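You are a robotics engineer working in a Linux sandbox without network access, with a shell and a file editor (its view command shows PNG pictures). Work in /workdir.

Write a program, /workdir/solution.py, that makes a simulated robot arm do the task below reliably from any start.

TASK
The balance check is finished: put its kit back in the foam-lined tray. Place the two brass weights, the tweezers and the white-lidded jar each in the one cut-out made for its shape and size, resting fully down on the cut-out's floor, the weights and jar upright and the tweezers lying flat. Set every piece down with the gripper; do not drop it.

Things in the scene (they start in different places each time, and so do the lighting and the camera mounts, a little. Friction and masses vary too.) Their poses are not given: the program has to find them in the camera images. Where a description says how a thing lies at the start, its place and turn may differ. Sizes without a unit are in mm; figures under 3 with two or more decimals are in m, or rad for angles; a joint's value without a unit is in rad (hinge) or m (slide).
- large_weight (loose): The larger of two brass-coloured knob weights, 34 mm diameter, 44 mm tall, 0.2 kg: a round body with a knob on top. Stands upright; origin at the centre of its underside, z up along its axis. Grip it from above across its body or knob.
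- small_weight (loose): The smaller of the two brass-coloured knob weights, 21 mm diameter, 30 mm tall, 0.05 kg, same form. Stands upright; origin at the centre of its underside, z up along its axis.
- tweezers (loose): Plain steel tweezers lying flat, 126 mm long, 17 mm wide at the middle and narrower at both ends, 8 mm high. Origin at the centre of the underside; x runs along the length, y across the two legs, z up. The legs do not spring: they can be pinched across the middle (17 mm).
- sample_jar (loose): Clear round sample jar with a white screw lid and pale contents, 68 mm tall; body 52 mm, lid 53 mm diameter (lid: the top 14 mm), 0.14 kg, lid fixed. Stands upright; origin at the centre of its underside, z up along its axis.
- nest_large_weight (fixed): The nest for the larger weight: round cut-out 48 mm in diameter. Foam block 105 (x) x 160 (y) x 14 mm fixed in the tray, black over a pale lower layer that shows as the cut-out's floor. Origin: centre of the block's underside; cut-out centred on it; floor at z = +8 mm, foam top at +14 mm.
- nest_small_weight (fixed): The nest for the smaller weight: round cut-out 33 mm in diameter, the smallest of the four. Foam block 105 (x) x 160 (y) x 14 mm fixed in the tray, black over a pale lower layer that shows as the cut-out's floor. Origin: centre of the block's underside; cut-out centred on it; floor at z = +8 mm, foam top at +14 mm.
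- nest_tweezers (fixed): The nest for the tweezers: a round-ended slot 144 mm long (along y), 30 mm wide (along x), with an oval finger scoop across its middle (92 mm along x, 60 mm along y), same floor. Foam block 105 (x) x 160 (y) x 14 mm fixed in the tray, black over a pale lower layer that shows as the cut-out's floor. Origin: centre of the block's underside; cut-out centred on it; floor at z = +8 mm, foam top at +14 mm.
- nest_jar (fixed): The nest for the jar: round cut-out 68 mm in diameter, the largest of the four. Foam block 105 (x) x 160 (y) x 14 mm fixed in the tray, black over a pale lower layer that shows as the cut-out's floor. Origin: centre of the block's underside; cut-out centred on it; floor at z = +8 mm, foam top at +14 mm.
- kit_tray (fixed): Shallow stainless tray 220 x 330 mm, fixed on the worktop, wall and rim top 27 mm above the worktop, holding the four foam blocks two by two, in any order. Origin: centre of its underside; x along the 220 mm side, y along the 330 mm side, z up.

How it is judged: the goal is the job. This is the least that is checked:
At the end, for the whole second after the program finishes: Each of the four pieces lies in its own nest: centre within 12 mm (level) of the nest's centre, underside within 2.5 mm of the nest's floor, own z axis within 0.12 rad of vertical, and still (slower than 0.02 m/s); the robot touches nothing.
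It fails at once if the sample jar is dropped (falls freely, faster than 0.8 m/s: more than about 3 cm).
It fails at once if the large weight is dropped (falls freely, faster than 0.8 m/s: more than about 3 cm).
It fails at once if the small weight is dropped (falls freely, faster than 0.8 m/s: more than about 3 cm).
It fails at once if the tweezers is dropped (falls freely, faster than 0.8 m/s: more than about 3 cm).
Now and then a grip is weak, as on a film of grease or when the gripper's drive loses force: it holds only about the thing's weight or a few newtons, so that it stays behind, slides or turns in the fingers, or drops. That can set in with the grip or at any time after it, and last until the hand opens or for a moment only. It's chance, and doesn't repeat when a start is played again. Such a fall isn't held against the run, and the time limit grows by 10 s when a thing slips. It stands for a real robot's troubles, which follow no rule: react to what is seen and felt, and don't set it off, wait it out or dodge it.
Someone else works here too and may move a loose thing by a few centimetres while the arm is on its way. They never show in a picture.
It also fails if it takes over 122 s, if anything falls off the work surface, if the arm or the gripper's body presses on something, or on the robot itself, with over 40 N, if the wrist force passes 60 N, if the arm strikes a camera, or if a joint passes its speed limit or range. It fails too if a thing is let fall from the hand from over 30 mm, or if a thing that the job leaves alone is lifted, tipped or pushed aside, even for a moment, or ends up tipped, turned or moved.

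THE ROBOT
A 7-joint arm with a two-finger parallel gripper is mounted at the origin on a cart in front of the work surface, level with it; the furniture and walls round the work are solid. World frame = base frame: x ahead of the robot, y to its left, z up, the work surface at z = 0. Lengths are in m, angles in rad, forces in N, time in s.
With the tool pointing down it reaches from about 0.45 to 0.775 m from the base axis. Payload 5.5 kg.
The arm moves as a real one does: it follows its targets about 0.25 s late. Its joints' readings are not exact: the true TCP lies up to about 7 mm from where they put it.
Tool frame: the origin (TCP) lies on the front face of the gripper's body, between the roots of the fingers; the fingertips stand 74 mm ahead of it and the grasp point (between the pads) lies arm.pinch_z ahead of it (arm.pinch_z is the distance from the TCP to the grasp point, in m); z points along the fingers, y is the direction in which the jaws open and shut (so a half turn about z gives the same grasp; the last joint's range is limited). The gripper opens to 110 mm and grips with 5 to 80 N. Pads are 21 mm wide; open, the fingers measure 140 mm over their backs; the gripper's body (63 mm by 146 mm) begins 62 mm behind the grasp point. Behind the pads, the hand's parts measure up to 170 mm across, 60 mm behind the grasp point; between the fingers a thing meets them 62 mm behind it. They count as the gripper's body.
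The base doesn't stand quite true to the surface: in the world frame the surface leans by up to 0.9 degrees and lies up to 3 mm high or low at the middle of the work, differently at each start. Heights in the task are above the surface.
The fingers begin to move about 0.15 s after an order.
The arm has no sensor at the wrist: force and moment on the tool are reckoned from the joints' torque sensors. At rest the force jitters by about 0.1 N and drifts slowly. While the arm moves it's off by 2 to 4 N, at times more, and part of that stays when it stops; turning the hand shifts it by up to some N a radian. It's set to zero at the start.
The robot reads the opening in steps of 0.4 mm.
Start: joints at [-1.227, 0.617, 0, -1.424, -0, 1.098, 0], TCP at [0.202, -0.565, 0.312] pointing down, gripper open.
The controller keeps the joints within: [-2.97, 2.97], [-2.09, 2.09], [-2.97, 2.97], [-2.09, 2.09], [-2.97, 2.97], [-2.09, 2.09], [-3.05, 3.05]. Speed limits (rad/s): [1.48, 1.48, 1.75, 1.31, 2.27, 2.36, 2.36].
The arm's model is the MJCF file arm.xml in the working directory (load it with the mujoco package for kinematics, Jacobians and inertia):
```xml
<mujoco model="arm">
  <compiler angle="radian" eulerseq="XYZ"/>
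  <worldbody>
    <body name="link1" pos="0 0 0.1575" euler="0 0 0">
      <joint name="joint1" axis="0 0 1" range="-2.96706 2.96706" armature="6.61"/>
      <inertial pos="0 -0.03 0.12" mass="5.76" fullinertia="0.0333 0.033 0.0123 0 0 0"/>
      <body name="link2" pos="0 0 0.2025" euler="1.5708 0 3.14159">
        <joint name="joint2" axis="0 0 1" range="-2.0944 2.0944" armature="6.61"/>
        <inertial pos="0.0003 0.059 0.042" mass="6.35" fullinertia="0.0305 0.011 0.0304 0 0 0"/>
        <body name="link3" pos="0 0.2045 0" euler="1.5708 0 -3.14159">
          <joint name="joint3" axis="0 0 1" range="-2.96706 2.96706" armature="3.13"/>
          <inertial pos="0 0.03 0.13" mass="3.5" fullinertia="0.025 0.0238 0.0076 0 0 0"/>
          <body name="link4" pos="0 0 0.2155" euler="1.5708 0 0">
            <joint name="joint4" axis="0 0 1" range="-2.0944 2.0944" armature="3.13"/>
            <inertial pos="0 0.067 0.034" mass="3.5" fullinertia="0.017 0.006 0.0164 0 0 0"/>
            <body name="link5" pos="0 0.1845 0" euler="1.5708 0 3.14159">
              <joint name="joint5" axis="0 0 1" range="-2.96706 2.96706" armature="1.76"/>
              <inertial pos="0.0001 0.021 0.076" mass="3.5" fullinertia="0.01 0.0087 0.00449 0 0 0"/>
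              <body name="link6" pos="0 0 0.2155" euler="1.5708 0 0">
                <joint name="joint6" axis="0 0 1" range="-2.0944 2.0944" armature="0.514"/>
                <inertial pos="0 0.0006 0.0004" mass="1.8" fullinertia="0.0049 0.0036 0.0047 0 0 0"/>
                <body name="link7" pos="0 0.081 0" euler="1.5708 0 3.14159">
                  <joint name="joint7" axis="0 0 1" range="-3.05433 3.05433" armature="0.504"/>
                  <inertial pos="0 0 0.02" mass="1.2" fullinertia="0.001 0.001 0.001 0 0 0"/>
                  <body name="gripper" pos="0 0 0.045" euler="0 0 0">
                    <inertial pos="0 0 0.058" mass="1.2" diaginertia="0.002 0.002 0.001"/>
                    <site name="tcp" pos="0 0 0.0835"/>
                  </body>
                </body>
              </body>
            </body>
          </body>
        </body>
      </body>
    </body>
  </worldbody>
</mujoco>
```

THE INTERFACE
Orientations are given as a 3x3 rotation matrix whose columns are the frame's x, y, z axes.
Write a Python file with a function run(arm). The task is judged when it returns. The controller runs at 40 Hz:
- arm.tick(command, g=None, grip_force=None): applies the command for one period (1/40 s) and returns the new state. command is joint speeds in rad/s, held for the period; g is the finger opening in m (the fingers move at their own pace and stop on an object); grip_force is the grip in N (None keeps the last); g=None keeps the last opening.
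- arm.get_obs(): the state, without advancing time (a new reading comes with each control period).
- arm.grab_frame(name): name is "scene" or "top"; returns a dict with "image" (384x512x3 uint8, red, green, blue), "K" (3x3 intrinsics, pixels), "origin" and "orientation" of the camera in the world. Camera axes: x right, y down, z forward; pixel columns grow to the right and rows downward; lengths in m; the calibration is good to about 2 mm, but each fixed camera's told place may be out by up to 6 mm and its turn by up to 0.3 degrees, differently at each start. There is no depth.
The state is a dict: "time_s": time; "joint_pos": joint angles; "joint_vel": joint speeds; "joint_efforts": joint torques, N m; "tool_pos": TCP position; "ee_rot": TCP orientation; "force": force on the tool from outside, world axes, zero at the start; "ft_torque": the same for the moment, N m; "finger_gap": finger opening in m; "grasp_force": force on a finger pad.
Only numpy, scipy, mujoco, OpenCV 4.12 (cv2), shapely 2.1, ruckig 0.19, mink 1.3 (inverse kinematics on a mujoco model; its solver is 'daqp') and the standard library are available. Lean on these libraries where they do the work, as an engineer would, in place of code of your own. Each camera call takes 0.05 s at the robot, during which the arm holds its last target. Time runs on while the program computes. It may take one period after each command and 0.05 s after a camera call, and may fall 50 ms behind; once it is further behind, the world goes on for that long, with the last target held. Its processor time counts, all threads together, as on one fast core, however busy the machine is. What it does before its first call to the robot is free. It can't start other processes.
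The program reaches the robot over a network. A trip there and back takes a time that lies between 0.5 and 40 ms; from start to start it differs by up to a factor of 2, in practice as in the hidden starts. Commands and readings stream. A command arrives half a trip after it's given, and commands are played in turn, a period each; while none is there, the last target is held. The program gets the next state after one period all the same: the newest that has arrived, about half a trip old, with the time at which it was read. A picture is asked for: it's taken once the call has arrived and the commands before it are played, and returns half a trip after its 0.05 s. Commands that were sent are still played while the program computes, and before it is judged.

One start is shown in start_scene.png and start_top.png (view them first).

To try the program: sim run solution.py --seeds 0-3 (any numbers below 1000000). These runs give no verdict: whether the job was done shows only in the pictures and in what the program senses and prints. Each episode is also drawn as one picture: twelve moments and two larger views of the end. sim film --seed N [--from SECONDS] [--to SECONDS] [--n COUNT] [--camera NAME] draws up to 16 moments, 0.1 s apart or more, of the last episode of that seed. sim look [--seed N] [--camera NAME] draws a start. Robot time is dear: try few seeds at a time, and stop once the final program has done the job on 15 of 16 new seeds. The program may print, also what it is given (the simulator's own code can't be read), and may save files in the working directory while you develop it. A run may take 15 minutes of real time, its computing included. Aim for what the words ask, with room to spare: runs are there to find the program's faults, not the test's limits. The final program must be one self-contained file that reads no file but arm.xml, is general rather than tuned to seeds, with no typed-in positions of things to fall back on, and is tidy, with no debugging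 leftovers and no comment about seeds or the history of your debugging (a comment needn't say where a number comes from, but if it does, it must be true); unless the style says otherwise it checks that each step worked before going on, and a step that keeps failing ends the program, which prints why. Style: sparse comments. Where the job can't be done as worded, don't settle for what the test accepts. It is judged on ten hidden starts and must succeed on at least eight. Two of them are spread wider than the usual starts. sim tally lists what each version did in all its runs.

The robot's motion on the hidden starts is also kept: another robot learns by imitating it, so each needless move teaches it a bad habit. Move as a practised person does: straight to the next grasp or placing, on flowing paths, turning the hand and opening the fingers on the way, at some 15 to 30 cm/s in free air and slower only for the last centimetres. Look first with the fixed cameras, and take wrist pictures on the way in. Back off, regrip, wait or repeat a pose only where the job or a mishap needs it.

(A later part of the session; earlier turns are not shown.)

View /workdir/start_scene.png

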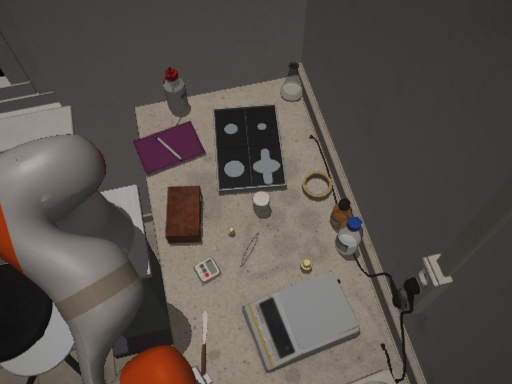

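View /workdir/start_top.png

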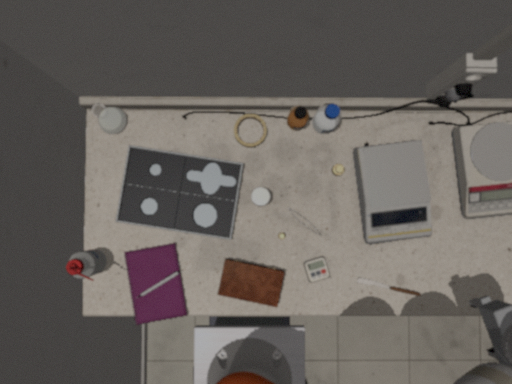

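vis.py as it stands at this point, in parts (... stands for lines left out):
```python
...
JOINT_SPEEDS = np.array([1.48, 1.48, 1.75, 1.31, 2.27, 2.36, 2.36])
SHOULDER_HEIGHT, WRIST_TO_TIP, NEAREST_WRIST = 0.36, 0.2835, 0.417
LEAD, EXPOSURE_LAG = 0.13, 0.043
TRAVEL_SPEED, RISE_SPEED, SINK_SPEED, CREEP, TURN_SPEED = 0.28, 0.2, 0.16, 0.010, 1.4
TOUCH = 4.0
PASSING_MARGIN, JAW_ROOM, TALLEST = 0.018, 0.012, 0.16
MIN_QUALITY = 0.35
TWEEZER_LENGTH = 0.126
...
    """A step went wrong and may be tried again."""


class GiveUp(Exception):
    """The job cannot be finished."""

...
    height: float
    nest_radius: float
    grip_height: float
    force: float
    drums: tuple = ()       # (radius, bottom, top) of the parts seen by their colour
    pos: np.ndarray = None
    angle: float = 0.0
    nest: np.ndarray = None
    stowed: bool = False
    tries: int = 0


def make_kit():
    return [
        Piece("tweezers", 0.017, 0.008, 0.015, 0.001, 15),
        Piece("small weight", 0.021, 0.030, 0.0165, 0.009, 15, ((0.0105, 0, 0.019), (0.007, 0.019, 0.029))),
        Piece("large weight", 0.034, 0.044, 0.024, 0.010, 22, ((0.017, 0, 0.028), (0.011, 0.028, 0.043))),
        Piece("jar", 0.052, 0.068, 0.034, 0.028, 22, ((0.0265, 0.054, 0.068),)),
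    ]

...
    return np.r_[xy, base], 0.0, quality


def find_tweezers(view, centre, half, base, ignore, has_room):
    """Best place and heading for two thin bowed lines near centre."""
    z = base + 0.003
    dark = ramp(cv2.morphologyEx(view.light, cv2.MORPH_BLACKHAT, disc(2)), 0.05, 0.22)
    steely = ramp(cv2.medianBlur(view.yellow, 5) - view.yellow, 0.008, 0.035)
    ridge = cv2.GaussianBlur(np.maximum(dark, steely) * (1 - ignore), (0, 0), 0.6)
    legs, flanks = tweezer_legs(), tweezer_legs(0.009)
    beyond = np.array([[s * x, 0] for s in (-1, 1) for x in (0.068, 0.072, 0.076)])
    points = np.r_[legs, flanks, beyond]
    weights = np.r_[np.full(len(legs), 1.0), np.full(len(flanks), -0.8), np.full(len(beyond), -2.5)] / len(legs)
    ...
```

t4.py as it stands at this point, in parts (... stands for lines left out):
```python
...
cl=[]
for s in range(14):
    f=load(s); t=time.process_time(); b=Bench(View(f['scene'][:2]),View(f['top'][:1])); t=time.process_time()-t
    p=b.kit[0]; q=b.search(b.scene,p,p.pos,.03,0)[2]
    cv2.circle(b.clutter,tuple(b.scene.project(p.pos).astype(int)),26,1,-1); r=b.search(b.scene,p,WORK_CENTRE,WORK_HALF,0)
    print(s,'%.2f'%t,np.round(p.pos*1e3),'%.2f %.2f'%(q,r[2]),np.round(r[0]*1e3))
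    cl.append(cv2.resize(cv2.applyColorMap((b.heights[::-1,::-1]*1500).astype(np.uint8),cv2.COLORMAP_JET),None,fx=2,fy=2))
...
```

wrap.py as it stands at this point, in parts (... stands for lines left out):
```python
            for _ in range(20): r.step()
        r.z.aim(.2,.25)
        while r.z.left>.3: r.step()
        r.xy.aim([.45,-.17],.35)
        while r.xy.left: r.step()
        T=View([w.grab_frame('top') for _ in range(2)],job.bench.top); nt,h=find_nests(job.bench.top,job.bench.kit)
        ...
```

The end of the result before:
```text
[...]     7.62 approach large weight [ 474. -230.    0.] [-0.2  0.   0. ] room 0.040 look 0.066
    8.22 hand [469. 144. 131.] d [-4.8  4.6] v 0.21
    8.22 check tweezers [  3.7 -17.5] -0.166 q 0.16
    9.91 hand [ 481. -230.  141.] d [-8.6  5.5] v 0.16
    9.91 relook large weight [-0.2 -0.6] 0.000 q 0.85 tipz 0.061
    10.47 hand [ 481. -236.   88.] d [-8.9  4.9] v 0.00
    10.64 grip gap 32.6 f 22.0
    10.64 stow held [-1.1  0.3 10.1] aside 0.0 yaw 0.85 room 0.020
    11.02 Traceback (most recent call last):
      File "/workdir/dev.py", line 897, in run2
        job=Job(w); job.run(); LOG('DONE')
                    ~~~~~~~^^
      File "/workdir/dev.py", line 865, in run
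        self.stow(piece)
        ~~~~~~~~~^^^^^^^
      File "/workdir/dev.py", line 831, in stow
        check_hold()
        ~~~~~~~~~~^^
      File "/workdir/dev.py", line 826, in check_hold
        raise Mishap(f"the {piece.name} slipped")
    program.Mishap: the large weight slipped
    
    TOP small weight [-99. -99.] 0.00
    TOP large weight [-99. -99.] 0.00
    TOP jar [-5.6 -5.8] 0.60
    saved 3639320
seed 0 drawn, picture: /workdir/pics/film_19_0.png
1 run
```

```bash
cd /workdir; python tr.py 0 4.3 5.3; echo; python tr.py 0 6.6 7.7; echo; python tr.py 0 10.2 11.3; python show.py 0
```

View /workdir/z.png

```text
4.317 [547.14 -63.92   8.36] [ 2.9 -1.7 -1.4] 40.9 0.0 0.041
4.342 [547.14 -63.93   8.08] [ 2.  -2.  -1.7] 40.9 0.0 0.041
4.367 [547.13 -63.93   7.8 ] [ 1.8 -2.5 -2.1] 40.9 0.0 0.041
4.392 [547.13 -63.93   7.53] [ 1.7 -2.3 -1.8] 40.9 0.0 0.041
4.417 [547.13 -63.92   7.27] [ 1.8 -1.8 -1.9] 40.9 0.0 0.041
4.442 [547.13 -63.92   7.  ] [ 2.4 -2.3 -1.5] 40.9 0.0 0.041
4.467 [547.13 -63.92   6.74] [ 2.7 -2.3 -0.7] 40.9 0.0 0.041
4.492 [547.12 -63.93   6.48] [ 2.7 -2.3 -0.2] 40.9 0.0 0.041
4.517 [547.12 -63.92   6.23] [ 2.3 -2.6  0.1] 40.9 0.0 0.041
4.542 [547.12 -63.93   5.97] [ 2.4 -2.3  0.4] 40.9 0.0 0.041
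4.567 [547.12 -63.92   5.72] [ 2.5 -2.4  0. ] 40.9 0.0 0.041
4.592 [547.12 -63.92   5.47] [ 2.1 -2.4 -0. ] 40.9 0.0 0.041
4.617 [547.12 -63.92   5.21] [ 1.3 -2.2  0.1] 40.9 0.0 0.041
4.642 [547.12 -63.93   4.96] [ 1.2 -2.6  0.9] 40.9 0.7 0.041
4.667 [547.13 -63.93   4.78] [-5.5 -1.3 22.5] 40.9 11.5 0.041
4.692 [547.15 -63.93   4.72] [-8.9 -0.6 33.8] 40.9 16.9 0.0
4.717 [547.17 -63.94   4.67] [-12.   -0.1  43.6] 40.9 21.8 0.0
4.742 [547.18 -63.95   4.68] [-12.2  -0.2  42.8] 40.9 21.5 0.0
4.833 [547.17 -63.95   4.91] [ 6.3 -7.7  3.9] 40.5 3.1 0.0
4.858 [547.32 -64.03   5.01] [ 2.3 -2.3 -1.2] 36.2 0.0 0.0
4.883 [547.25 -63.99   5.1 ] [ 1.8 -2.2 -0.5] 29.3 0.0 0.0
4.908 [547.18 -63.95   5.23] [ 1.4 -2.1 -0.7] 21.0 0.4 0.0
4.933 [547.15 -63.94   5.37] [ 1.7 -1.4 -1. ] 17.0 15.0 0.0
4.958 [547.14 -63.93   5.48] [ 1.4 -1.7 -1.3] 17.0 15.0 0.0
4.983 [547.13 -63.93   5.56] [ 1.4 -2.  -1.3] 17.0 15.0 0.0
5.008 [547.13 -63.93   5.62] [ 1.2 -1.9 -1.4] 17.0 15.0 0.0
5.033 [547.12 -63.93   5.66] [ 1.4 -1.9 -1.2] 17.0 15.0 0.0
5.058 [547.12 -63.92   5.7 ] [ 1.7 -2.  -1.3] 17.0 15.0 0.0
5.083 [547.11 -63.92   5.77] [ 1.5 -2.  -1.4] 17.0 15.0 0.0
5.108 [547.09 -63.92   5.91] [ 1.1 -2.1 -1.8] 17.0 15.0 0.0
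5.133 [547.07 -63.92   6.19] [ 1.5 -2.3 -2. ] 17.0 15.0 0.0
5.158 [547.05 -63.91   6.68] [ 0.6 -2.7 -2.1] 17.0 15.0 0.0
5.183 [547.02 -63.91   7.44] [ 0.2 -3.2 -1.8] 17.0 15.0 0.0
5.208 [546.99 -63.91   8.58] [ 1.  -2.7 -2.3] 17.0 15.0 0.0
5.233 [546.97 -63.9   10.11] [ 2.6 -1.9 -3. ] 17.0 15.0 0.0
5.258 [546.98 -63.9   12.07] [ 2.3 -3.2 -2.4] 17.0 15.0 0.0
5.283 [547.   -63.91  14.42] [ 2.3 -2.2 -3.7] 17.0 15.0 0.0

6.608 [470.64 145.52  35.05] [ 0.7  0.1 -1.2] 17.0 15.0 0.0
6.692 [469.83 146.31  27.41] [ 2.1  0.5 -2. ] 17.0 15.0 0.0
6.717 [469.67 146.39  25.62] [ 1.1  0.2 -1.8] 17.0 15.0 0.0
6.742 [469.53 146.43  24.08] [ 0.  -0.2 -1.2] 17.0 15.0 0.0
6.767 [469.39 146.46  22.82] [ 0.2 -0.9 -2.2] 17.0 15.0 0.0
6.792 [469.25 146.48  21.83] [-0.2 -0.4 -1.3] 17.0 15.0 0.0
6.817 [469.1  146.47  21.08] [-0.  -0.3 -1.7] 17.0 15.0 0.0
6.842 [468.95 146.43  20.51] [ 0.5 -0.1 -2.3] 17.0 15.0 0.0
6.867 [468.81 146.34  20.08] [ 0.2  1.  -1.4] 17.0 15.0 0.0
6.892 [468.68 146.24  19.74] [ 0.8  0.6 -0.3] 17.0 15.0 0.0
6.917 [468.57 146.15  19.46] [0.7 0.5 0.1] 17.0 15.0 0.0
6.942 [468.47 146.11  19.21] [0.7 0.1 0.1] 17.0 15.0 0.0
6.967 [468.41 146.08  18.98] [ 0.4 -0.2  0. ] 17.0 15.0 0.0
6.992 [468.36 146.07  18.76] [ 0.5  0.1 -0.5] 17.0 15.0 0.0
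7.017 [468.33 146.06  18.56] [ 0.6 -0.3 -1. ] 17.0 15.0 0.0
7.042 [468.3  146.05  18.34] [ 0.6 -0.6 -0.6] 17.0 15.0 0.0
7.067 [468.28 146.05  18.14] [ 0.3 -0.2 -0.7] 17.0 15.0 0.0
7.092 [468.27 146.04  17.92] [ 0.2  0.2 -0.4] 17.0 15.0 0.0
7.117 [468.25 146.04  17.71] [ 0.5  0.4 -0.1] 17.0 15.0 0.0
7.142 [468.25 146.04  17.5 ] [-0.2  1.2  6.6] 17.0 15.0 0.0
7.167 [468.27 146.08  17.34] [-2.2  0.  17.9] 17.0 16.1 0.031
7.192 [468.28 146.08  17.24] [-5.2 -1.  31. ] 17.0 20.7 0.031
7.217 [468.31 146.07  17.22] [-5.6 -1.3 32.7] 17.0 23.4 0.031
7.300 [468.31 146.07  17.29] [-3.7 -1.1 22.6] 17.0 20.0 0.031
7.325 [467.95 146.08  17.24] [-28.3   5.7  33.8] 19.9 17.4 0.031
7.350 [467.1  146.22  17.2 ] [-28.7   5.4  42.7] 21.7 21.6 0.031
7.375 [466.69 146.32  17.24] [-28.1   4.9  40.1] 22.4 20.1 0.031
7.400 [466.5  146.36  17.27] [-27.5   4.7  37.2] 22.8 18.7 0.031
7.425 [466.4  146.38  17.29] [-27.4   4.9  34.6] 23.2 17.7 0.031
7.450 [466.33 146.39  17.3 ] [-26.9   4.6  32.9] 23.2 16.9 0.031
7.475 [466.29 146.39  17.31] [-26.5   5.   31.7] 23.2 16.3 0.031
7.500 [466.25 146.4   17.33] [-26.4   5.4  30.9] 23.5 15.8 0.031
7.525 [466.22 146.41  17.33] [-26.2   5.7  30. ] 23.5 15.3 0.031
7.550 [466.19 146.41  17.34] [-26.3   6.1  29.2] 23.5 14.9 0.031
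7.575 [466.24 146.4   17.35] [-20.1   3.5  24.6] 25.7 12.9 0.031
7.600 [466.53 146.35  17.39] [-14.1   2.3  17.6] 27.9 9.4 0.031
7.625 [466.88 146.28  17.41] [-9.5  1.8 11.4] 29.0 6.5 0.031

10.208 [ 481.04 -235.96   23.35] [ 0.4 -1.3 -2. ] 57.9 0.0 0.058
10.233 [ 481.04 -236.02   21.18] [ 1.7 -1.3 -1.3] 57.9 0.0 0.058
10.258 [ 480.98 -236.05   19.28] [ 1.  -1.7 -1.3] 57.9 0.0 0.058
10.283 [ 480.92 -236.06   17.75] [ 1.8 -1.7 -1.6] 57.9 0.0 0.058
10.308 [ 480.88 -236.07   16.58] [ 1.5 -1.  -0.4] 57.9 0.0 0.058
10.333 [ 480.85 -236.08   15.71] [ 1.5 -0.4 -0.3] 57.9 0.0 0.058
10.358 [ 480.84 -236.09   15.08] [ 0.9 -1.3  0.6] 57.9 0.0 0.0
10.383 [ 480.84 -236.11   14.64] [ 0.7 -0.4 -0.1] 57.9 0.0 0.0
10.408 [ 480.84 -236.12   14.32] [1.1 0.  0. ] 57.9 0.0 0.0
10.492 [ 480.85 -236.14   13.79] [ 1.2  0.6 -0.4] 57.9 0.0 0.0
10.517 [ 480.85 -236.15   13.71] [ 1.1  0.7 -0.3] 55.0 0.0 0.0
10.542 [ 480.84 -236.15   13.66] [ 1.   0.5 -0.2] 48.9 0.0 0.0
10.567 [ 480.84 -236.15   13.61] [ 1.1  0.3 -0.1] 40.9 0.0 0.0
10.592 [ 480.92 -236.18   13.6 ] [-1.2  0.6  3. ] 32.6 19.2 0.0
10.617 [ 480.85 -236.15   13.58] [0.8 0.9 2.5] 32.6 22.0 0.0
10.642 [ 480.86 -236.16   13.59] [1.  0.5 2.5] 32.6 22.0 0.0
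10.667 [ 480.86 -236.16   13.59] [1.2 0.5 2.9] 32.6 22.0 0.0
10.692 [ 480.86 -236.16   13.59] [1.1 0.6 2.9] 32.6 22.0 0.0
10.717 [ 480.86 -236.16   13.59] [1.2 0.4 2.4] 32.6 22.0 0.0
10.742 [ 480.83 -236.15   13.63] [ 1.5  0.4 -0.6] 32.6 21.9 0.0
10.767 [ 480.8  -236.13   13.72] [ 1.1  0.4 -2.3] 32.6 21.9 0.0
10.792 [ 480.76 -236.12   13.96] [ 0.7  0.1 -0.8] 32.6 22.0 0.0
10.817 [ 480.73 -236.11   14.43] [ 1.1 -0.3 -1.9] 32.6 22.0 0.0
10.842 [ 480.71 -236.09   15.19] [ 1.3  0.4 -2. ] 32.6 22.0 0.0
10.867 [ 480.7  -236.06   16.32] [ 0.5 -0.2 -3.1] 32.6 22.0 0.0
10.892 [ 480.72 -235.98   17.86] [ 1.4 -0.5 -4.1] 32.2 22.0 0.0
10.917 [ 480.74 -235.89   19.85] [ 1.5 -0.4 -5.8] 32.2 22.0 0.0
10.942 [ 480.79 -235.7    22.32] [ 0.9 -1.2 -5.8] 32.2 22.0 0.0
10.967 [ 480.91 -235.33   25.26] [ 2.  -1.7 -4.8] 31.9 22.0 0.0
10.992 [ 481.04 -234.68   28.6 ] [ 1.5 -1.4 -5. ] 31.5 22.0 0.0
11.017 [ 481.38 -233.78   32.39] [-2.1 -2.2 10. ] 29.0 22.8 0.0
11.042 [ 481.82 -232.56   36.58] [-2.9 -3.  10. ] 26.1 22.7 0.0
11.067 [ 482.35 -230.93   40.97] [-3.3 -2.5  8.6] 23.2 22.7 0.0
11.092 [ 483.03 -228.89   45.52] [-1.2 -3.5 10.1] 19.9 22.6 0.0
11.117 [ 483.79 -226.34   50.13] [-0.6 -2.7 -2.8] 11.6 0.0 0.0
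11.142 [ 484.62 -223.3    54.79] [-0.5 -2.3 -1.1] 6.9 0.0 0.0
11.167 [ 485.55 -219.82   59.54] [-0.  -3.4 -2.1] 4.0 0.0 0.0
11.192 [ 486.61 -215.88   64.35] [-0.5 -1.8 -1.6] 2.5 0.0 0.0
11.217 [ 487.8  -211.49   69.15] [-1.2 -2.9 -2.5] 1.4 0.0 0.0
11.242 [ 489.1  -206.66   73.87] [-0.9 -3.1 -1.3] 0.7 0.0 0.0
11.267 [ 490.5  -201.41   78.44] [-1.1 -1.6 -0.4] 0.4 0.0 0.0
11.292 [ 491.99 -195.8    82.78] [-1.2 -2.6  0.2] 0.4 0.0 0.0
```

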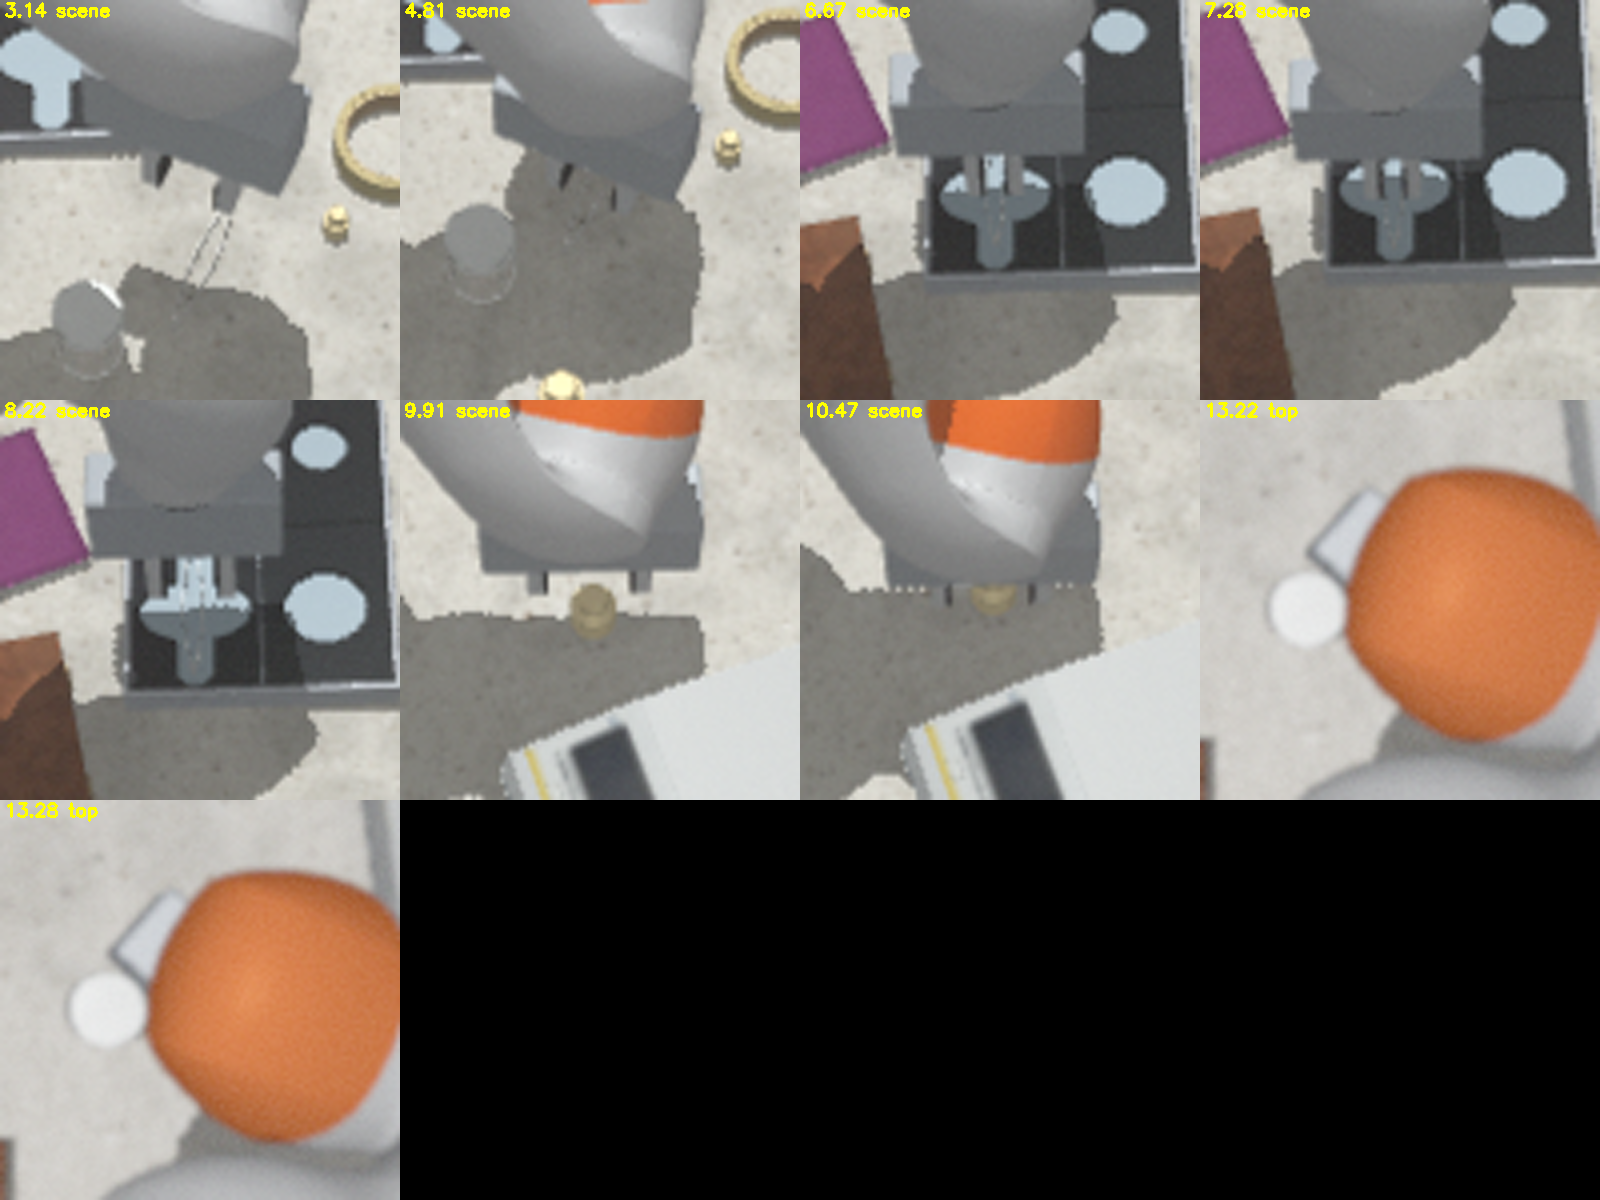

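```bash
cd /workdir; python - <<'E'
s=open('vis.py').read()
s=s.replace("0.16, 0.010,","0.16, 0.007,")
s=s.replace("    force: float\n","").replace("0.001, 15)","0.002)").replace("0.009, 15,","0.010,").replace("0.010, 22,","0.011,").replace("0.028, 22,","0.028,")
s=s.replace("TOUCH = 4.0\n","TOUCH, GRIP = 4.0, 15.0\nMAX_TRIES = 5\n")
s=s.replace("    stowed: bool = False\n","    stowed: bool = False\n    doubtful: bool = False\n    confirmed: bool = False\n")
s=s.replace("def find_tweezers(view, centre, half, base, ignore, has_room):","def find_tweezers(view, centre, half, base, ignore, tray, has_room):")
a=s.index("    steely = ramp"); b=s.index("    legs, flanks")
s=s[:a]+'''    bright = ramp(cv2.morphologyEx(view.light, cv2.MORPH_TOPHAT, disc(2)), 0.15, 0.4)
    hue = (cv2.medianBlur(view.yellow, 5) - view.yellow) * (1 - 2 * tray)
    foam = tray * (cv2.medianBlur(view.light, 5) < -1.15)
    ridge = np.where(foam > 0, bright, np.maximum(dark, ramp(hue, 0.008, 0.035)))
    ridge = cv2.GaussianBlur(ridge * (1 - ignore), (0, 0), 0.6)
'''+s[b:]
open('vis.py','w').write(s)

s=open('ctl.py').read()
a=s.index("        floors = cv2.erode"); b=s.index("        self.heights = np.zeros")
s=s[:a]+'''        self.tray_mask = self.scene.cover([tray]).astype(np.float32)
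        edges = cv2.morphologyEx(self.scene.light, cv2.MORPH_GRADIENT, disc(1)) > 0.4
        self.clutter = np.maximum(cv2.dilate(masks[0][1], disc(1)), edges * self.tray_mask)
'''+s[b:]
s=s.replace("self.in_tray(self.cells)] = RIM","self.in_tray(self.cells, 0.002)] = RIM").replace("self.in_tray(self.cells, -0.008)","self.in_tray(self.cells, -0.004)")
a=s.index("    def search("); b=s.index("    def obstacles")
s=s[:a]+'''    def surface(self, piece, xy):
        """Height of what a piece at xy stands on."""
        if not self.in_tray(xy):
            return 0.0
        hollows = self.kit if piece.drums else [piece]
        sunk = any(np.linalg.norm(xy - h.nest[:2]) < h.nest_radius - piece.width / 2 + 0.004 for h in hollows)
        return FLOOR if sunk else FOAM

    def search(self, views, piece, centre, half, base, arm=()):
        if piece.drums:
            return find_round(views, piece, centre, half, base)
        others = [self.solid(other, 0.004) for other in self.kit[1:]]
        ignore = np.maximum(self.clutter, cv2.dilate(views[0].cover([*others, *arm]), disc(1)))
        return find_tweezers(views[0], centre, half, base, ignore, self.tray_mask, self.has_room)

    def relocate(self, views, piece, centre, half, arm):
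        """Searches for a piece that may stand on the worktop, the foam or a cut-out's floor."""
        pos, angle, quality = self.search(views, piece, centre, half, piece.pos[2], arm)
        middle = (piece.drums[-1][2] if piece.name == "jar" else piece.height / 2) * UP
        for _ in range(2):
            pos = views[0].slide(pos + middle, self.surface(piece, pos[:2]) + middle[2]) - middle
        return pos, angle, quality

'''+s[b:]
s=s.replace("self.search(scene, self.kit[0]","self.search([scene], self.kit[0]")
s=s.replace("        self.opening, self.force = self.gap, None\n","        self.opening, self.recoil = self.gap, 0.0\n")
s=s.replace("tip, rot = np.r_[xy, z], attitude(angles)","tip, rot = np.r_[xy, z + self.recoil], attitude(angles)\n        self.recoil = 0.0")
s=s.replace("grip_force=self.force","grip_force=GRIP")
s=s.replace('''    def picture(self''','''    def stop_sinking(self):
        """Cancels the downward speed at once and rests just clear of the contact."""
        self.recoil = min(0.6 * abs(self.z.vel[0]), 0.01)
        self.z.reset(self.tip[2:] + 0.0004)

    def picture(self''')
s=s[:s.index("class Job:")]+'''class Job:
    def __init__(self, arm):
        self.robot = Robot(arm)
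        scene = View([arm.grab_frame("scene") for _ in range(2)])
        self.bench = Bench(scene, View([arm.grab_frame("top")]))
        self.drift = Field(0.008, 0.002, 0.0005, 2)     # where the hand is seen, less where the joints put it
        self.level = Field(0.004, 0.003, 0.0005, 1)     # height of the worktop by the joints' readings
        self.leave = 0.0                                # fingertip height from which the hand may move sideways

    # ---- seeing

    def to_arm(self, point):
        there = self.bench.scene.slide(point, point[2] + self.level.at(point)[0])
        return there - np.r_[self.drift.at(point), 0]

    def arm_solids(self):
        shift = np.r_[self.drift.at(self.robot.tip), 0]
        return [solid + shift for solid in self.robot.solids()]

    def look(self):
        """Takes a scene picture and learns from the hand in it."""
        frame, tcp, rot = self.robot.picture("scene")
        view = View([frame], self.bench.scene)
        terms, expected = Field.terms(tcp), tcp + np.r_[self.drift.at(tcp), 0]
        shift = find_hand(view, expected, rot, min(2.5 + 700 * self.drift.doubt(terms), 7))
        if shift is not None:
            seen = view.unproject(view.project(expected) + shift, tcp[2])
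            speed = np.hypot(np.linalg.norm(self.robot.xy.vel), self.robot.z.vel[0])
            self.drift.learn(terms, (seen - tcp)[:2], 0.0007 + 0.008 * speed)
            LOG('  hand', np.round(tcp*1e3), 'd', np.round((seen-tcp)[:2]*1e3,1), 'v %.2f'%speed)
        else: LOG('  no hand')
        return view

    def look_down(self):
        return View([self.robot.picture("top")[0]], self.bench.top)

    @staticmethod
    def in_sight(view, piece, solids):
        return view.share_seen(outline(piece), solids) > (0.88 if piece.drums else 0.78)

    def viewing_height(self, piece, angles, gap):
        """Lowest fingertip height over a piece at which the scene camera sees it."""
        rot = attitude(angles)
        for z in piece.pos[2] + piece.height + np.arange(0.005, 0.12, 0.005):
            if self.in_sight(self.bench.scene, piece, hand_solids(np.r_[piece.pos[:2], z], rot, gap)):
                break
        return z

    def to_confirm(self, view, solids):
        return [p for p in self.bench.kit if p.stowed and not p.confirmed and self.in_sight(view, p, solids)]

    def confirm(self, view, pieces, solids):
        """Marks those of the pieces that are seen seated in their cut-outs."""
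        for piece in pieces:
            pos, angle, quality = self.bench.search([view], piece, piece.nest, 0.015, FLOOR, solids)
            play = 0.003 if piece.doubtful else piece.nest_radius - piece.width / 2
            straight = piece.drums or abs(half_turn_wrap(angle - piece.angle)) < 0.2
            piece.confirmed = bool(quality > 0.7 * MIN_QUALITY and straight and np.linalg.norm(pos - piece.nest) < play)
            LOG('  check', piece.name, 'top' if view.origin is self.bench.top.origin else 'scene', np.round((pos-piece.nest)[:2]*1e3,1), '%.3f q %.2f'%(half_turn_wrap(angle-piece.angle), quality), piece.confirmed)

    def has_moved(self, piece):
        """Looks at a piece again and updates its place."""
        view, solids = self.look(), self.arm_solids()
        pos, angle, quality = self.bench.relocate([view], piece, piece.pos, 0.07, solids)
        LOG('  relook', piece.name, np.round((pos-piece.pos)*1e3,1), '%.3f q %.2f'%(angle-piece.angle, quality), 'tipz %.3f'%self.robot.tip[2])
        if quality < 0.7 * MIN_QUALITY:
            raise Lost(f"the {piece.name} is not where it was")
        moved = np.linalg.norm(pos - piece.pos) > 0.006 or abs(half_turn_wrap(angle - piece.angle)) > 0.1
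        if moved or (piece.drums and self.in_sight(view, piece, solids)):
            piece.pos, piece.angle = pos, angle
        return moved

    def survey(self, piece):
        """Swings the arm out of both cameras' way and finds a piece anew."""
        robot, bench = self.robot, self.bench
        for bearing in ([0.5] if piece.pos[1] < -0.03 else []) + [-1.0]:
            spot = np.r_[turn(bearing) @ [0.52, 0], 0.2]
            yaw = np.clip(robot.angles.pos[0], bearing - 1.3, bearing + 4.4)
            for _ in self.fly(piece, lambda: spot, np.array([yaw, 0, 0]), piece.width + 2 * JAW_ROOM, spot[2]):
                pass
            self.leave = 0.0
            views, solids = [View([robot.picture("scene")[0]], bench.scene), self.look_down()], self.arm_solids()
            for view in views[:2 if piece.drums else 1]:
                self.confirm(view, self.to_confirm(view, solids), solids)
            if piece.confirmed:
                return
            found = bench.relocate(views, piece, WORK_CENTRE, WORK_HALF, solids)
            LOG('survey', piece.name, np.round(found[0]*1e3), '%.2f q %.2f'%found[1:])
            if found[2] > MIN_QUALITY:
                break
        bench.accept(piece, found)
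        piece.stowed = False

    # ---- planning

    def choose_yaw(self, piece, tip, gap, headings, wanted_room):
        """The cheapest reachable heading of the jaws, and the room the hand has there."""
        obstacles, start = self.bench.obstacles(piece), self.robot.angles.pos[0]
        sight = tip - self.bench.scene.origin
        broadside = np.arctan2(sight[1], sight[0]) + np.pi / 2
        best = (np.inf,)
        for heading in headings:
            room = clearance(obstacles, tip, heading, gap)
            cost = 8 * max(1 - room / wanted_room, 0) ** 2 + 0.8 * half_turn_wrap(heading - broadside) ** 2
            for yaw in half_turn_wrap(heading) + np.pi * np.arange(-1, 2):
                if abs(yaw - np.arctan2(tip[1], tip[0]) - np.pi / 2) < 2.95:
                    best = min(best, (cost + 0.4 * abs(yaw - start), yaw, room))
        return best[1:]

    def any_heading(self):
        return self.robot.angles.pos[0] + np.arange(0, np.pi, np.pi / 24)

    def plan_grasp(self, piece):
        tip, gap = piece.pos + piece.grip_height * UP, piece.width + 2 * JAW_ROOM
        headings = self.any_heading() if piece.drums else [piece.angle + np.pi / 2]
        yaw, room = self.choose_yaw(piece, tip, gap, headings, 0.02)
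        radius = np.hypot(*tip[:2])
        lean = max(NEAREST_WRIST + 0.003 - radius, 0) / WRIST_TO_TIP
        return np.r_[yaw, lean * np.array([-tip[1], tip[0]]) / radius @ turn(yaw)], gap, room

    def next_piece(self):
        """The first piece of the kit, still out, that the hand has room to take."""
        left = [piece for piece in self.bench.kit if not piece.stowed]
        roomy = (piece for piece in left if self.plan_grasp(piece)[2] > 0.006)
        return next(roomy, None) or max(left, key=lambda piece: self.plan_grasp(piece)[2], default=None)

    # ---- moving

    def fly(self, piece, goal, angles, gap, hover, hang=None):
        """Arcs up, over what lies between and down to hover over goal(). Yields after each period.

        hang is how far the piece reaches below the fingertips, if it is being carried.
        """
        robot, obstacles = self.robot, self.bench.obstacles(piece)
        span = PAD_WIDTH if hang is None else max(piece.width, PAD_WIDTH) if piece.drums else TWEEZER_LENGTH
        start, end = np.r_[robot.xy.pos, robot.angles.pos[0]], np.r_[goal()[:2], angles[0]]
        length = np.linalg.norm((end - start)[:2])
        way = np.linspace(start, end, 3 + int(length / 0.025))
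        to_end = np.linspace(length, 0, len(way))
        needed = np.array([passing_height(obstacles, w[:2], w[2], max(gap, robot.gap), span, hang or 0) for w in way])
        leave = max(self.leave, needed[to_end > length - 0.04].max())
        hover = max(hover, needed[to_end < 0.03].max())
        under_way = False
        while True:
            under_way = under_way or robot.z.pos[0] + 0.12 * robot.z.vel[0] > leave - 0.002
            if under_way:
                robot.xy.aim(goal()[:2], TRAVEL_SPEED)
                robot.angles.aim(angles, TURN_SPEED)
                if hang is None:
                    robot.opening = gap
            distance = np.linalg.norm(goal()[:2] - robot.xy.pos)
            cruise = max(needed[to_end < distance + 0.03].max(), hover, 0 if under_way else leave)
            glide = hover + 0.12 * ((max(robot.xy.left, robot.angles.left) if under_way else 1) - 0.3)
            robot.z.aim(max(cruise, min(glide, max(robot.z.pos[0], cruise + 0.008))), RISE_SPEED)
            robot.step()
            yield
            left, above = max(robot.xy.left, robot.angles.left), robot.z.pos[0] - hover
            if under_way and above > -0.004 and left < 0.22 + np.clip(above / 0.25, 0, 0.1):
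                return

    def descend(self, goal, legs):
        """Sinks onto goal() by legs of (height above it, speed). Yields whether the hand touches."""
        robot, level = self.robot, goal()[2]
        for (height, speed), (_, next_speed) in zip(legs, [*legs[1:], (0, 0.0)]):
            if robot.z.pos[0] < level + height and next_speed:
                continue
            robot.z.aim(level + height, speed, -next_speed)
            while robot.z.left:
                robot.xy.aim(goal()[:2], 0.1)
                robot.step()
                if robot.push > (2 * TOUCH if speed == SINK_SPEED else TOUCH):
                    robot.stop_sinking()
                    LOG('  touch push %.1f dz %.1f v %.3f tipz %.1f'%(robot.push,(robot.tip[2]-level)*1e3,speed,robot.tip[2]*1e3))
                    yield True
                    return
                yield False

    def move_fingers(self, opening):
        """Opens or closes the hand, and uses the pause to check on the tray."""
        robot, bench = self.robot, self.bench
        robot.opening = opening
        for _ in range(3):
            robot.step()
        view, solids = self.look(), self.arm_solids()
        self.confirm(view, self.to_confirm(view, solids), solids)
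        if pieces := [piece for piece in self.to_confirm(bench.top, solids) if piece.drums]:
            self.confirm(self.look_down(), pieces, solids)
        gaps = []
        while len(gaps) < 30:
            robot.step()
            gaps.append(robot.gap)
            squeezing = opening == 0 and robot.state["grasp_force"] > 0.6 * GRIP
            if abs(robot.gap - opening) < 0.003 or (squeezing and len(gaps) > 2 and np.ptp(gaps[-3:]) < 0.0005):
                return

    # ---- the steps

    def approach(self, piece):
        """Brings the open fingers round a piece. False if it has been moved meanwhile."""
        robot = self.robot
        angles, gap, room = self.plan_grasp(piece)
        last_look = self.viewing_height(piece, angles, gap) + 0.015
        LOG('approach', piece.name, np.round(piece.pos*1e3), np.round(angles,2), 'room %.3f look %.3f'%(room,last_look))

        def goal():
            return self.to_arm(piece.pos + piece.grip_height * UP)

        over = piece.pos[2] + piece.height + PASSING_MARGIN
        for _ in self.fly(piece, goal, angles, gap, max(over, last_look)):
            pass
        self.leave = over
        doubt = self.level.doubt(Field.terms(piece.pos))
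        unsure = 2 * doubt + (0.008 if piece.tries else 0)
        # The tweezers are too thin to take by sight alone: the fingertips feel for the surface.
        legs = [(0, SINK_SPEED)] if piece.drums else [(unsure, SINK_SPEED), (-0.016, CREEP)]
        looked = touched = False
        for touched in self.descend(goal, legs):
            if not looked and robot.tip[2] < last_look + 0.006:
                looked = True
                if self.has_moved(piece):
                    return False
        if touched == bool(piece.drums):
            raise Mishap(f"the fingers did not come down round the {piece.name}")
        if touched:
            if not piece.tries:
                self.level.learn(Field.terms(piece.pos), robot.tip[2] - piece.pos[2], 0.0005)
            robot.z.reset(robot.tip[2:] + piece.grip_height)
        return True

    def grip(self, piece):
        robot = self.robot
        self.move_fingers(0.0)
        LOG('  grip gap %.1f f %.1f'%(robot.gap*1e3, robot.state['grasp_force']))
        if abs(robot.gap - piece.width) > 0.003 or robot.state["grasp_force"] < 0.6 * GRIP:
            self.move_fingers(piece.width + 2 * JAW_ROOM)
            raise Mishap(f"no firm grip on the {piece.name}")

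    def stow(self, piece):
        """Carries the gripped piece to its cut-out and sets it down."""
        robot, bench = self.robot, self.bench
        width, origin, yaw = robot.gap, np.r_[robot.xy.pos, robot.z.pos], robot.angles.pos[0]
        held = origin - self.to_arm(piece.pos)
        aside = (held[:2] @ turn(yaw))[1]
        hang = held[2] if piece.drums else piece.grip_height
        gap = piece.width + 0.013
        yaw, room = self.choose_yaw(piece, piece.nest + hang * UP, gap, self.any_heading() if piece.drums else [bench.heading], 0.01)
        angles = np.array([yaw, robot.angles.pos[1], 0])
        LOG('stow held', np.round(held*1e3,1), 'aside %.1f yaw %.2f room %.3f'%(aside*1e3,yaw,room))

        def goal():
            return self.to_arm(piece.nest) + np.r_[turn(yaw) @ [0, aside], hang]

        def slipping():
            if robot.gap < 0.4 * width:
                robot.xy.aim(robot.xy.pos + 0.25 * robot.xy.vel, TRAVEL_SPEED)
                robot.opening = piece.width + 2 * JAW_ROOM
                if np.linalg.norm(robot.tip[:2] - origin[:2]) < 0.015:
                    raise Mishap(f"the {piece.name} stayed behind")
                piece.pos = np.r_[robot.tip[:2], bench.surface(piece, robot.tip[:2])]
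                raise Lost(f"the {piece.name} fell from the hand")
            return abs(robot.gap - width) > 0.0009 or robot.state["grasp_force"] < 0.5 * GRIP

        self.leave = self.to_arm(piece.pos)[2] + max(piece.height, 0.02)
        slack, full_slack = 0.0, piece.height - hang
        hover = self.to_arm(piece.nest)[2] + FOAM - FLOOR + hang + PASSING_MARGIN
        if any(slipping() for _ in self.fly(piece, goal, angles, gap, hover, hang)):
            LOG('SLIP gap %.1f f %.1f'%(robot.gap*1e3, robot.state['grasp_force']), np.round((robot.tip-origin)*1e3))
            slack = full_slack
            if np.linalg.norm(robot.xy.pos - origin[:2]) < 0.01:
                robot.angles.aim(robot.angles.pos + 0.2 * robot.angles.vel, TURN_SPEED)
                for _ in self.descend(lambda: origin, [(slack, SINK_SPEED), (0.002, 0.02), (0, CREEP)]):
                    slipping()
                self.move_fingers(gap)
                raise Mishap(f"the {piece.name} slid in the fingers")
            for _ in self.fly(piece, goal, angles, gap, hover + slack, hang + slack):
                slipping()

        terms = Field.terms(piece.nest) - Field.terms(piece.pos)
        doubt = self.level.doubt(terms) + (0.002 if piece.tries and piece.pos[2] else 0)
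        early = 2 * doubt + 0.001
        legs = [(early + slack, SINK_SPEED), *([(early, 0.02)] if slack else []), (-3 * doubt - 0.005, CREEP)]
        looked = touched = False
        for touched in self.descend(goal, legs):
            slack = full_slack if slipping() else slack
            if not looked and not touched and robot.xy.left < 0.1:
                looked = True
                self.look()
        error = robot.tip[2] - goal()[2]
        if touched and not slack and not piece.tries:
            self.level.learn(terms, terms @ self.level.mean + error, 0.0007)
        piece.doubtful = not touched or abs(error) > 0.003 + 2 * doubt
        piece.pos, piece.angle = piece.nest, bench.heading + np.pi / 2
        self.move_fingers(gap)
        piece.stowed = True
        self.leave = self.to_arm(piece.nest)[2] + max(piece.height + 0.006, 0.02)

    def withdraw(self, piece):
        """Lifts the hand clear and looks at the tray."""
        robot = self.robot
        robot.z.aim(self.viewing_height(piece, robot.angles.pos, robot.gap) + 0.03, RISE_SPEED)
        while robot.z.left:
            robot.step()
        view, solids = self.look(), self.arm_solids()
        self.confirm(view, self.to_confirm(view, solids), solids)

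    def count_try(self, piece, reason):
        piece.tries += 1
        print(f"{self.robot.state['time_s']:.1f} s: {reason}")
        if piece.tries >= MAX_TRIES:
            raise GiveUp(f"{reason}, {piece.tries} times running")

    def put_away(self, piece):
        while not piece.stowed:
            try:
                if not any(self.approach(piece) for _ in range(4)):
                    raise Lost(f"the {piece.name} does not stay put")
                self.grip(piece)
                self.stow(piece)
            except Mishap as mishap:
                self.count_try(piece, mishap)
                if isinstance(mishap, Lost) or piece.tries > 1:
                    self.survey(piece)

    def run(self):
        while piece := self.next_piece():
            self.put_away(piece)
            if all(other.stowed for other in self.bench.kit):
                self.withdraw(piece)
                for other in self.bench.kit:
                    if other.stowed and not other.confirmed:
                        self.survey(other)
                        if not other.stowed:
                            self.count_try(other, f"the {other.name} is not seated")
        print("All four pieces are in their cut-outs.")


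def run(arm):
    try:
        Job(arm).run()
    except GiveUp as reason:
        print(f"Stopped: {reason}.")
'''
open('ctl.py','w').write(s)
s=open('vis.py').read()
s=s.replace('''class GiveUp''','''class Lost(Mishap):
    """A piece has to be searched for before another try."""


class GiveUp''')
open('vis.py','w').write(s)
s=open('t4.py').read().replace("b.search(b.scene","b.search([b.scene]");open('t4.py','w').write(s)
s=open('wrap.py').read().replace("[.45,-.17]","[.43,-.2]");open('wrap.py','w').write(s)
E
OMP_NUM_THREADS=1 python t4.py; bash go.sh 0-2
```

```text
0 0.28 [541. -61.   0.] 0.54 0.30 [590.  38.   0.]
1 0.27 [ 477. -139.    0.] 0.74 0.24 [ 310. -222.    0.]
2 0.25 [555.   3.   0.] 0.68 0.37 [451.  89.   0.]
3 0.26 [ 582. -192.    0.] 0.65 0.26 [ 333. -212.    0.]
4 0.26 [551. -84.   0.] 0.71 0.30 [ 301. -174.    0.]
5 0.26 [472. -94.   0.] 0.77 0.25 [ 337. -273.    0.]
6 0.27 [614. -82.   0.] 0.75 0.29 [ 356. -231.    0.]
7 0.27 [ 361. -221.    0.] 0.71 0.22 [ 298. -240.    0.]
8 0.27 [ 527. -154.    0.] 0.62 0.28 [634.  78.   0.]
9 0.26 [ 458. -120.    0.] 0.76 0.27 [ 333. -190.    0.]
10 0.26 [ 438. -249.    0.] 0.58 0.30 [497.  93.   0.]
11 0.25 [511. -46.   0.] 0.49 0.40 [529.  50.   0.]
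12 0.26 [448.  27.   0.] 0.74 0.27 [ 363. -186.    0.]
13 0.26 [ 582. -213.    0.] 0.65 0.27 [ 373. -198.    0.]
seed 0: ran (35.89 s, 0.59 s of it while the program computed)
  peaks (forces smoothed over 0.04 s; joint_speed as a share of its limit): {'wrist_N': 18.98, 'joint_speed': 0.78}
  printed:
    0.00 approach tweezers [542. -60.   0.] [-0.63  0.    0.  ] room 0.065 look 0.103
    3.12   hand [539. -67. 178.] d [-6.   4.1] v 0.16
    3.12   relook tweezers [0.8 1.5 0. ] -0.005 q 0.24 tipz 0.097
    3.1 s: the tweezers is not where it was
    4.74 survey tweezers [541. -61.   0.] 0.94 q 0.54
    4.74 approach tweezers [541. -61.   0.] [-0.63  0.    0.  ] room 0.065 look 0.098
    6.67   hand [545. -58. 172.] d [-5.8  4.5] v 0.16
    6.67   relook tweezers [1.7 2.8 0. ] -0.013 q 0.26 tipz 0.092
    9.24   touch push 11.5 dz 2.9 v 0.007 tipz 4.9
    9.38   hand [547. -65.  79.] d [-6.3  4.4] v 0.00
    9.55   grip gap 17.0 f 15.0
    9.55 stow held [-0.5  0.2  6.9] aside -0.1 yaw -0.20 room 0.018
    10.96   hand [473. 138. 125.] d [-4.5  4.8] v 0.11
    11.81   touch push 8.3 dz 6.7 v 0.007 tipz 18.2
    11.94   hand [468. 147.  92.] d [-5.2  4.7] v 0.00
    12.07 approach large weight [ 474. -230.    0.] [-0.2  0.   0. ] room 0.040 look 0.074
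    14.12   hand [ 481. -226.  152.] d [-8.8  5.6] v 0.16
    14.12   relook large weight [-0.2 -0.6  0. ] 0.000 q 0.86 tipz 0.072
    14.77   hand [ 481. -235.   86.] d [-8.8  5.1] v 0.00
    14.94   grip gap 32.9 f 15.0
    14.94 stow held [-1.1  0.3 11. ] aside 0.1 yaw -0.20 room 0.014
    17.57   hand [604. 279. 135.] d [-3.8  4.5] v 0.14
    18.62   touch push 7.9 dz 6.8 v 0.007 tipz 27.3
    18.77   hand [605. 288. 101.] d [-3.8  4.6] v 0.00
    18.77   check tweezers scene [-0.9  4.8] 0.003 q 0.43 True
    18.89 approach jar [ 440. -111.    0.] [-0.2  0.   0. ] room 0.040 look 0.103
    21.15   hand [ 454. -102.  182.] d [-5.9  5.9] v 0.11
    21.15   relook jar [-0.2 -4.4  0. ] 0.000 q 0.70 tipz 0.106
    21.97   hand [ 447. -120.  101.] d [-7.2  5.2] v 0.00
    21.97   check large weight scene [1.1 7.4] -1.372 q 0.77 False
    22.02   check large weight top [0.8 6.3] -1.372 q 0.82 True
    22.14   grip gap 51.4 f 15.0
    22.14 stow held [ 0.   0.1 28.1] aside 0.1 yaw -0.20 room 0.097
    23.90   hand [571. 117. 149.] d [-5.   4.3] v 0.12
    24.55   touch push 8.4 dz 1.1 v 0.007 tipz 39.9
    24.68   hand [574. 125. 114.] d [-5.1  3.9] v 0.00
    24.81 approach small weight [651. -54.   0.] [-0.2  0.   0. ] room -0.008 look 0.050
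    27.19   hand [657. -58. 127.] d [-5.8  3.8] v 0.16
    27.19   relook small weight [-0.7 -0.7 -0. ] 0.000 q 0.79 tipz 0.046
    27.65   hand [656. -58.  85.] d [-6.4  3.3] v 0.00
    27.71   check jar top [0.7 6.3] -1.372 q 0.94 True
    27.83   grip gap 19.9 f 15.0
    27.83 stow held [-0.  -0.4 10. ] aside -0.4 yaw -0.20 room 0.021
    30.70   hand [503. 299. 140.] d [-2.   6.4] v 0.16
    31.38   touch push 8.3 dz 3.1 v 0.007 tipz 25.2
    31.51   hand [499. 306.  99.] d [-3.1  5.1] v 0.00
    32.35   hand [499. 306. 146.] d [-2.7  5. ] v 0.00
    32.35   check small weight scene [-1.   3.6] -1.372 q 0.83 True
    All four pieces are in their cut-outs.
    32.35 DONE
    TOP small weight [-0.7  4.3] 0.76
    TOP large weight [1.3 7.4] 0.82
    TOP jar [0.7 5.2] 0.94
    saved 3639320
seed 1: ran (32.14 s, 0.37 s of it while the program computed)
  peaks (forces smoothed over 0.04 s; joint_speed as a share of its limit): {'wrist_N': 22.42, 'joint_speed': 0.81}
  printed:
    0.00 approach tweezers [ 477. -139.    0.] [1.59 0.   0.  ] room 0.051 look 0.133
    2.75   hand [ 474. -146.  209.] d [-2.3  0.1] v 0.16
    2.75   relook tweezers [1.3 0.1 0. ] -0.005 q 0.40 tipz 0.128
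    4.85   touch push 19.4 dz 0.7 v 0.007 tipz 2.7
    4.97   hand [ 479. -140.   77.] d [-2.5  1.2] v 0.00
    5.15   grip gap 17.0 f 15.0
    5.15 stow held [-0.1  2.1  2. ] aside 0.1 yaw 0.18 room -0.002
    7.50   hand [624. 311. 181.] d [ 0.9 -1.5] v 0.14
    9.30   touch push 4.7 dz 2.5 v 0.007 tipz 15.5
    9.43   hand [624. 322.  89.] d [ 1.1 -1. ] v 0.00
    9.53 approach small weight [620.   7.   0.] [1.09 0.   0.  ] room 0.014 look 0.125
    11.58   hand [622.  18. 204.] d [-4.  -3.9] v 0.11
    11.58   relook small weight [ 0. -0. -0.] 0.000 q 0.82 tipz 0.128
    12.61   hand [622.   7.  87.] d [-0.8 -0. ] v 0.00
    12.78   grip gap 19.9 f 15.0
    12.78 stow held [ 0.5  0.3 10. ] aside -0.3 yaw 0.18 room 0.021
    14.67   hand [522. 295. 124.] d [-3.2 -1.9] v 0.12
    15.57   touch push 8.7 dz 3.1 v 0.007 tipz 24.2
    15.69   hand [519. 303.  98.] d [ 0.4 -1.5] v 0.00
    15.69   check tweezers scene [-0.4 -1.8] 0.000 q 0.57 True
    15.82 approach large weight [ 530. -246.    0.] [-0.09  0.    0.  ] room 0.026 look 0.084
    18.48   hand [ 534. -237.  163.] d [-1.6  3.4] v 0.13
    18.48   relook large weight [0.1 0.4 0. ] 0.000 q 0.84 tipz 0.085
    19.20   hand [ 533. -248.   88.] d [-2.9  1.5] v 0.00
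    19.20   check small weight scene [0.9 1.2] 1.395 q 0.77 True
    19.38   grip gap 32.9 f 15.0
    19.38 stow held [-0.1 -0.  11. ] aside -0.0 yaw -0.09 room 0.013
    21.60   hand [650. 152. 163.] d [ 0.8 -0.5] v 0.12
    23.25   touch push 7.8 dz -1.5 v 0.007 tipz 22.7
    23.38   hand [652. 161.  97.] d [ 0.8 -0.6] v 0.00
    23.51 approach jar [534. -43.   0.] [-0.09  0.    0.  ] room 0.051 look 0.103
    25.08   hand [544. -33. 182.] d [-0.3  1.5] v 0.11
    25.08   relook jar [-0.1 -1.   0. ] 0.000 q 0.82 tipz 0.106
    25.86   hand [535. -46. 106.] d [-1.5  0.8] v 0.00
    25.92   check large weight top [-1.4 -3.1] 1.395 q 0.80 True
    26.04   grip gap 51.4 f 15.0
    26.04 stow held [ 0.   0.1 28. ] aside 0.1 yaw -0.09 room 0.040
    27.47   hand [548. 133. 150.] d [ 0.3 -0.8] v 0.12
    28.02   touch push 14.9 dz 0.8 v 0.007 tipz 41.5
    28.15   hand [548. 143. 116.] d [ 0.2 -0.5] v 0.00
    29.05   hand [548. 143. 183.] d [ 0.2 -0.8] v 0.00
    29.05   check jar scene [1. 0.] 1.395 q 0.76 True
    All four pieces are in their cut-outs.
    29.05 DONE
    TOP small weight [ 0.7 -1.1] 0.66
    TOP large weight [-1.5 -3.6] 0.79
    TOP jar [0.3 0.8] 0.95
    saved 3970604
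seed 2: stopped at 14.73 s: the force at the wrist passed 60 N (14.73 s, 0.34 s of it while the program computed)
  peaks (forces smoothed over 0.04 s; joint_speed as a share of its limit): {'wrist_N': 60.34, 'joint_speed': 0.54}; upsets: ['sample_jar was moved 19 mm at 2.6 s']
  printed:
    0.00 approach tweezers [555.   3.   0.] [1.52 0.   0.  ] room 0.008 look 0.078
    3.36   hand [554.  -1. 155.] d [-5.7  7.1] v 0.16
    3.36   relook tweezers [-0.3 -0.6  0. ] -0.012 q 0.50 tipz 0.074
    4.41   touch push 4.6 dz 5.3 v 0.007 tipz 7.3
    4.53   hand [561.  -4.  81.] d [-6.5  6.2] v 0.00
    4.71   grip gap 16.7 f 15.0
    4.71 stow held [0.  3.4 2.1] aside 0.2 yaw 2.98 room 0.016
    6.46   hand [476. 162. 152.] d [-3.5  6.2] v 0.13
    7.41   touch push 6.6 dz 2.0 v 0.007 tipz 20.4
    7.54   hand [474. 163.  94.] d [-4.3  6. ] v 0.00
    7.67 approach large weight [ 507. -136.    0.] [2.98 0.   0.  ] room 0.037 look 0.064
    9.62   hand [ 514. -143.  142.] d [-6.1  8.3] v 0.16
    9.62   relook large weight [-0.  -0.4  0. ] 0.000 q 0.76 tipz 0.062
    10.15   hand [ 513. -146.   92.] d [-6.4  7.7] v 0.00
    10.32   grip gap 32.6 f 15.0
    10.32 stow held [ 0.1  0.5 11. ] aside -0.5 yaw 2.98 room 0.014
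    12.32   hand [578. 137. 135.] d [-4.8  5.5] v 0.14
    12.65   touch push 5.3 dz 5.0 v 0.007 tipz 33.7
    12.78   hand [579. 146. 108.] d [-4.7  5.4] v 0.00
    12.78   check tweezers scene [-1.1 -4. ] -0.018 q 0.51 True
    12.91 approach jar [531. -66.   0.] [2.98 0.   0.  ] room 0.054 look 0.098
    14.41   hand [539. -63. 177.] d [-5.   8.4] v 0.11
    14.41   relook jar [17.1 -8.2  0. ] 0.000 q 0.75 tipz 0.101
    14.41 approach jar [548. -74.   0.] [2.98 0.   0.  ] room 0.046 look 0.098
    saved 3552198
seed 0 drawn, picture: /workdir/pics/film_22_0.png
seed 1 drawn, picture: /workdir/pics/film_22_1.png
seed 2 drawn, picture: /workdir/pics/film_22_2.png
3 run
```

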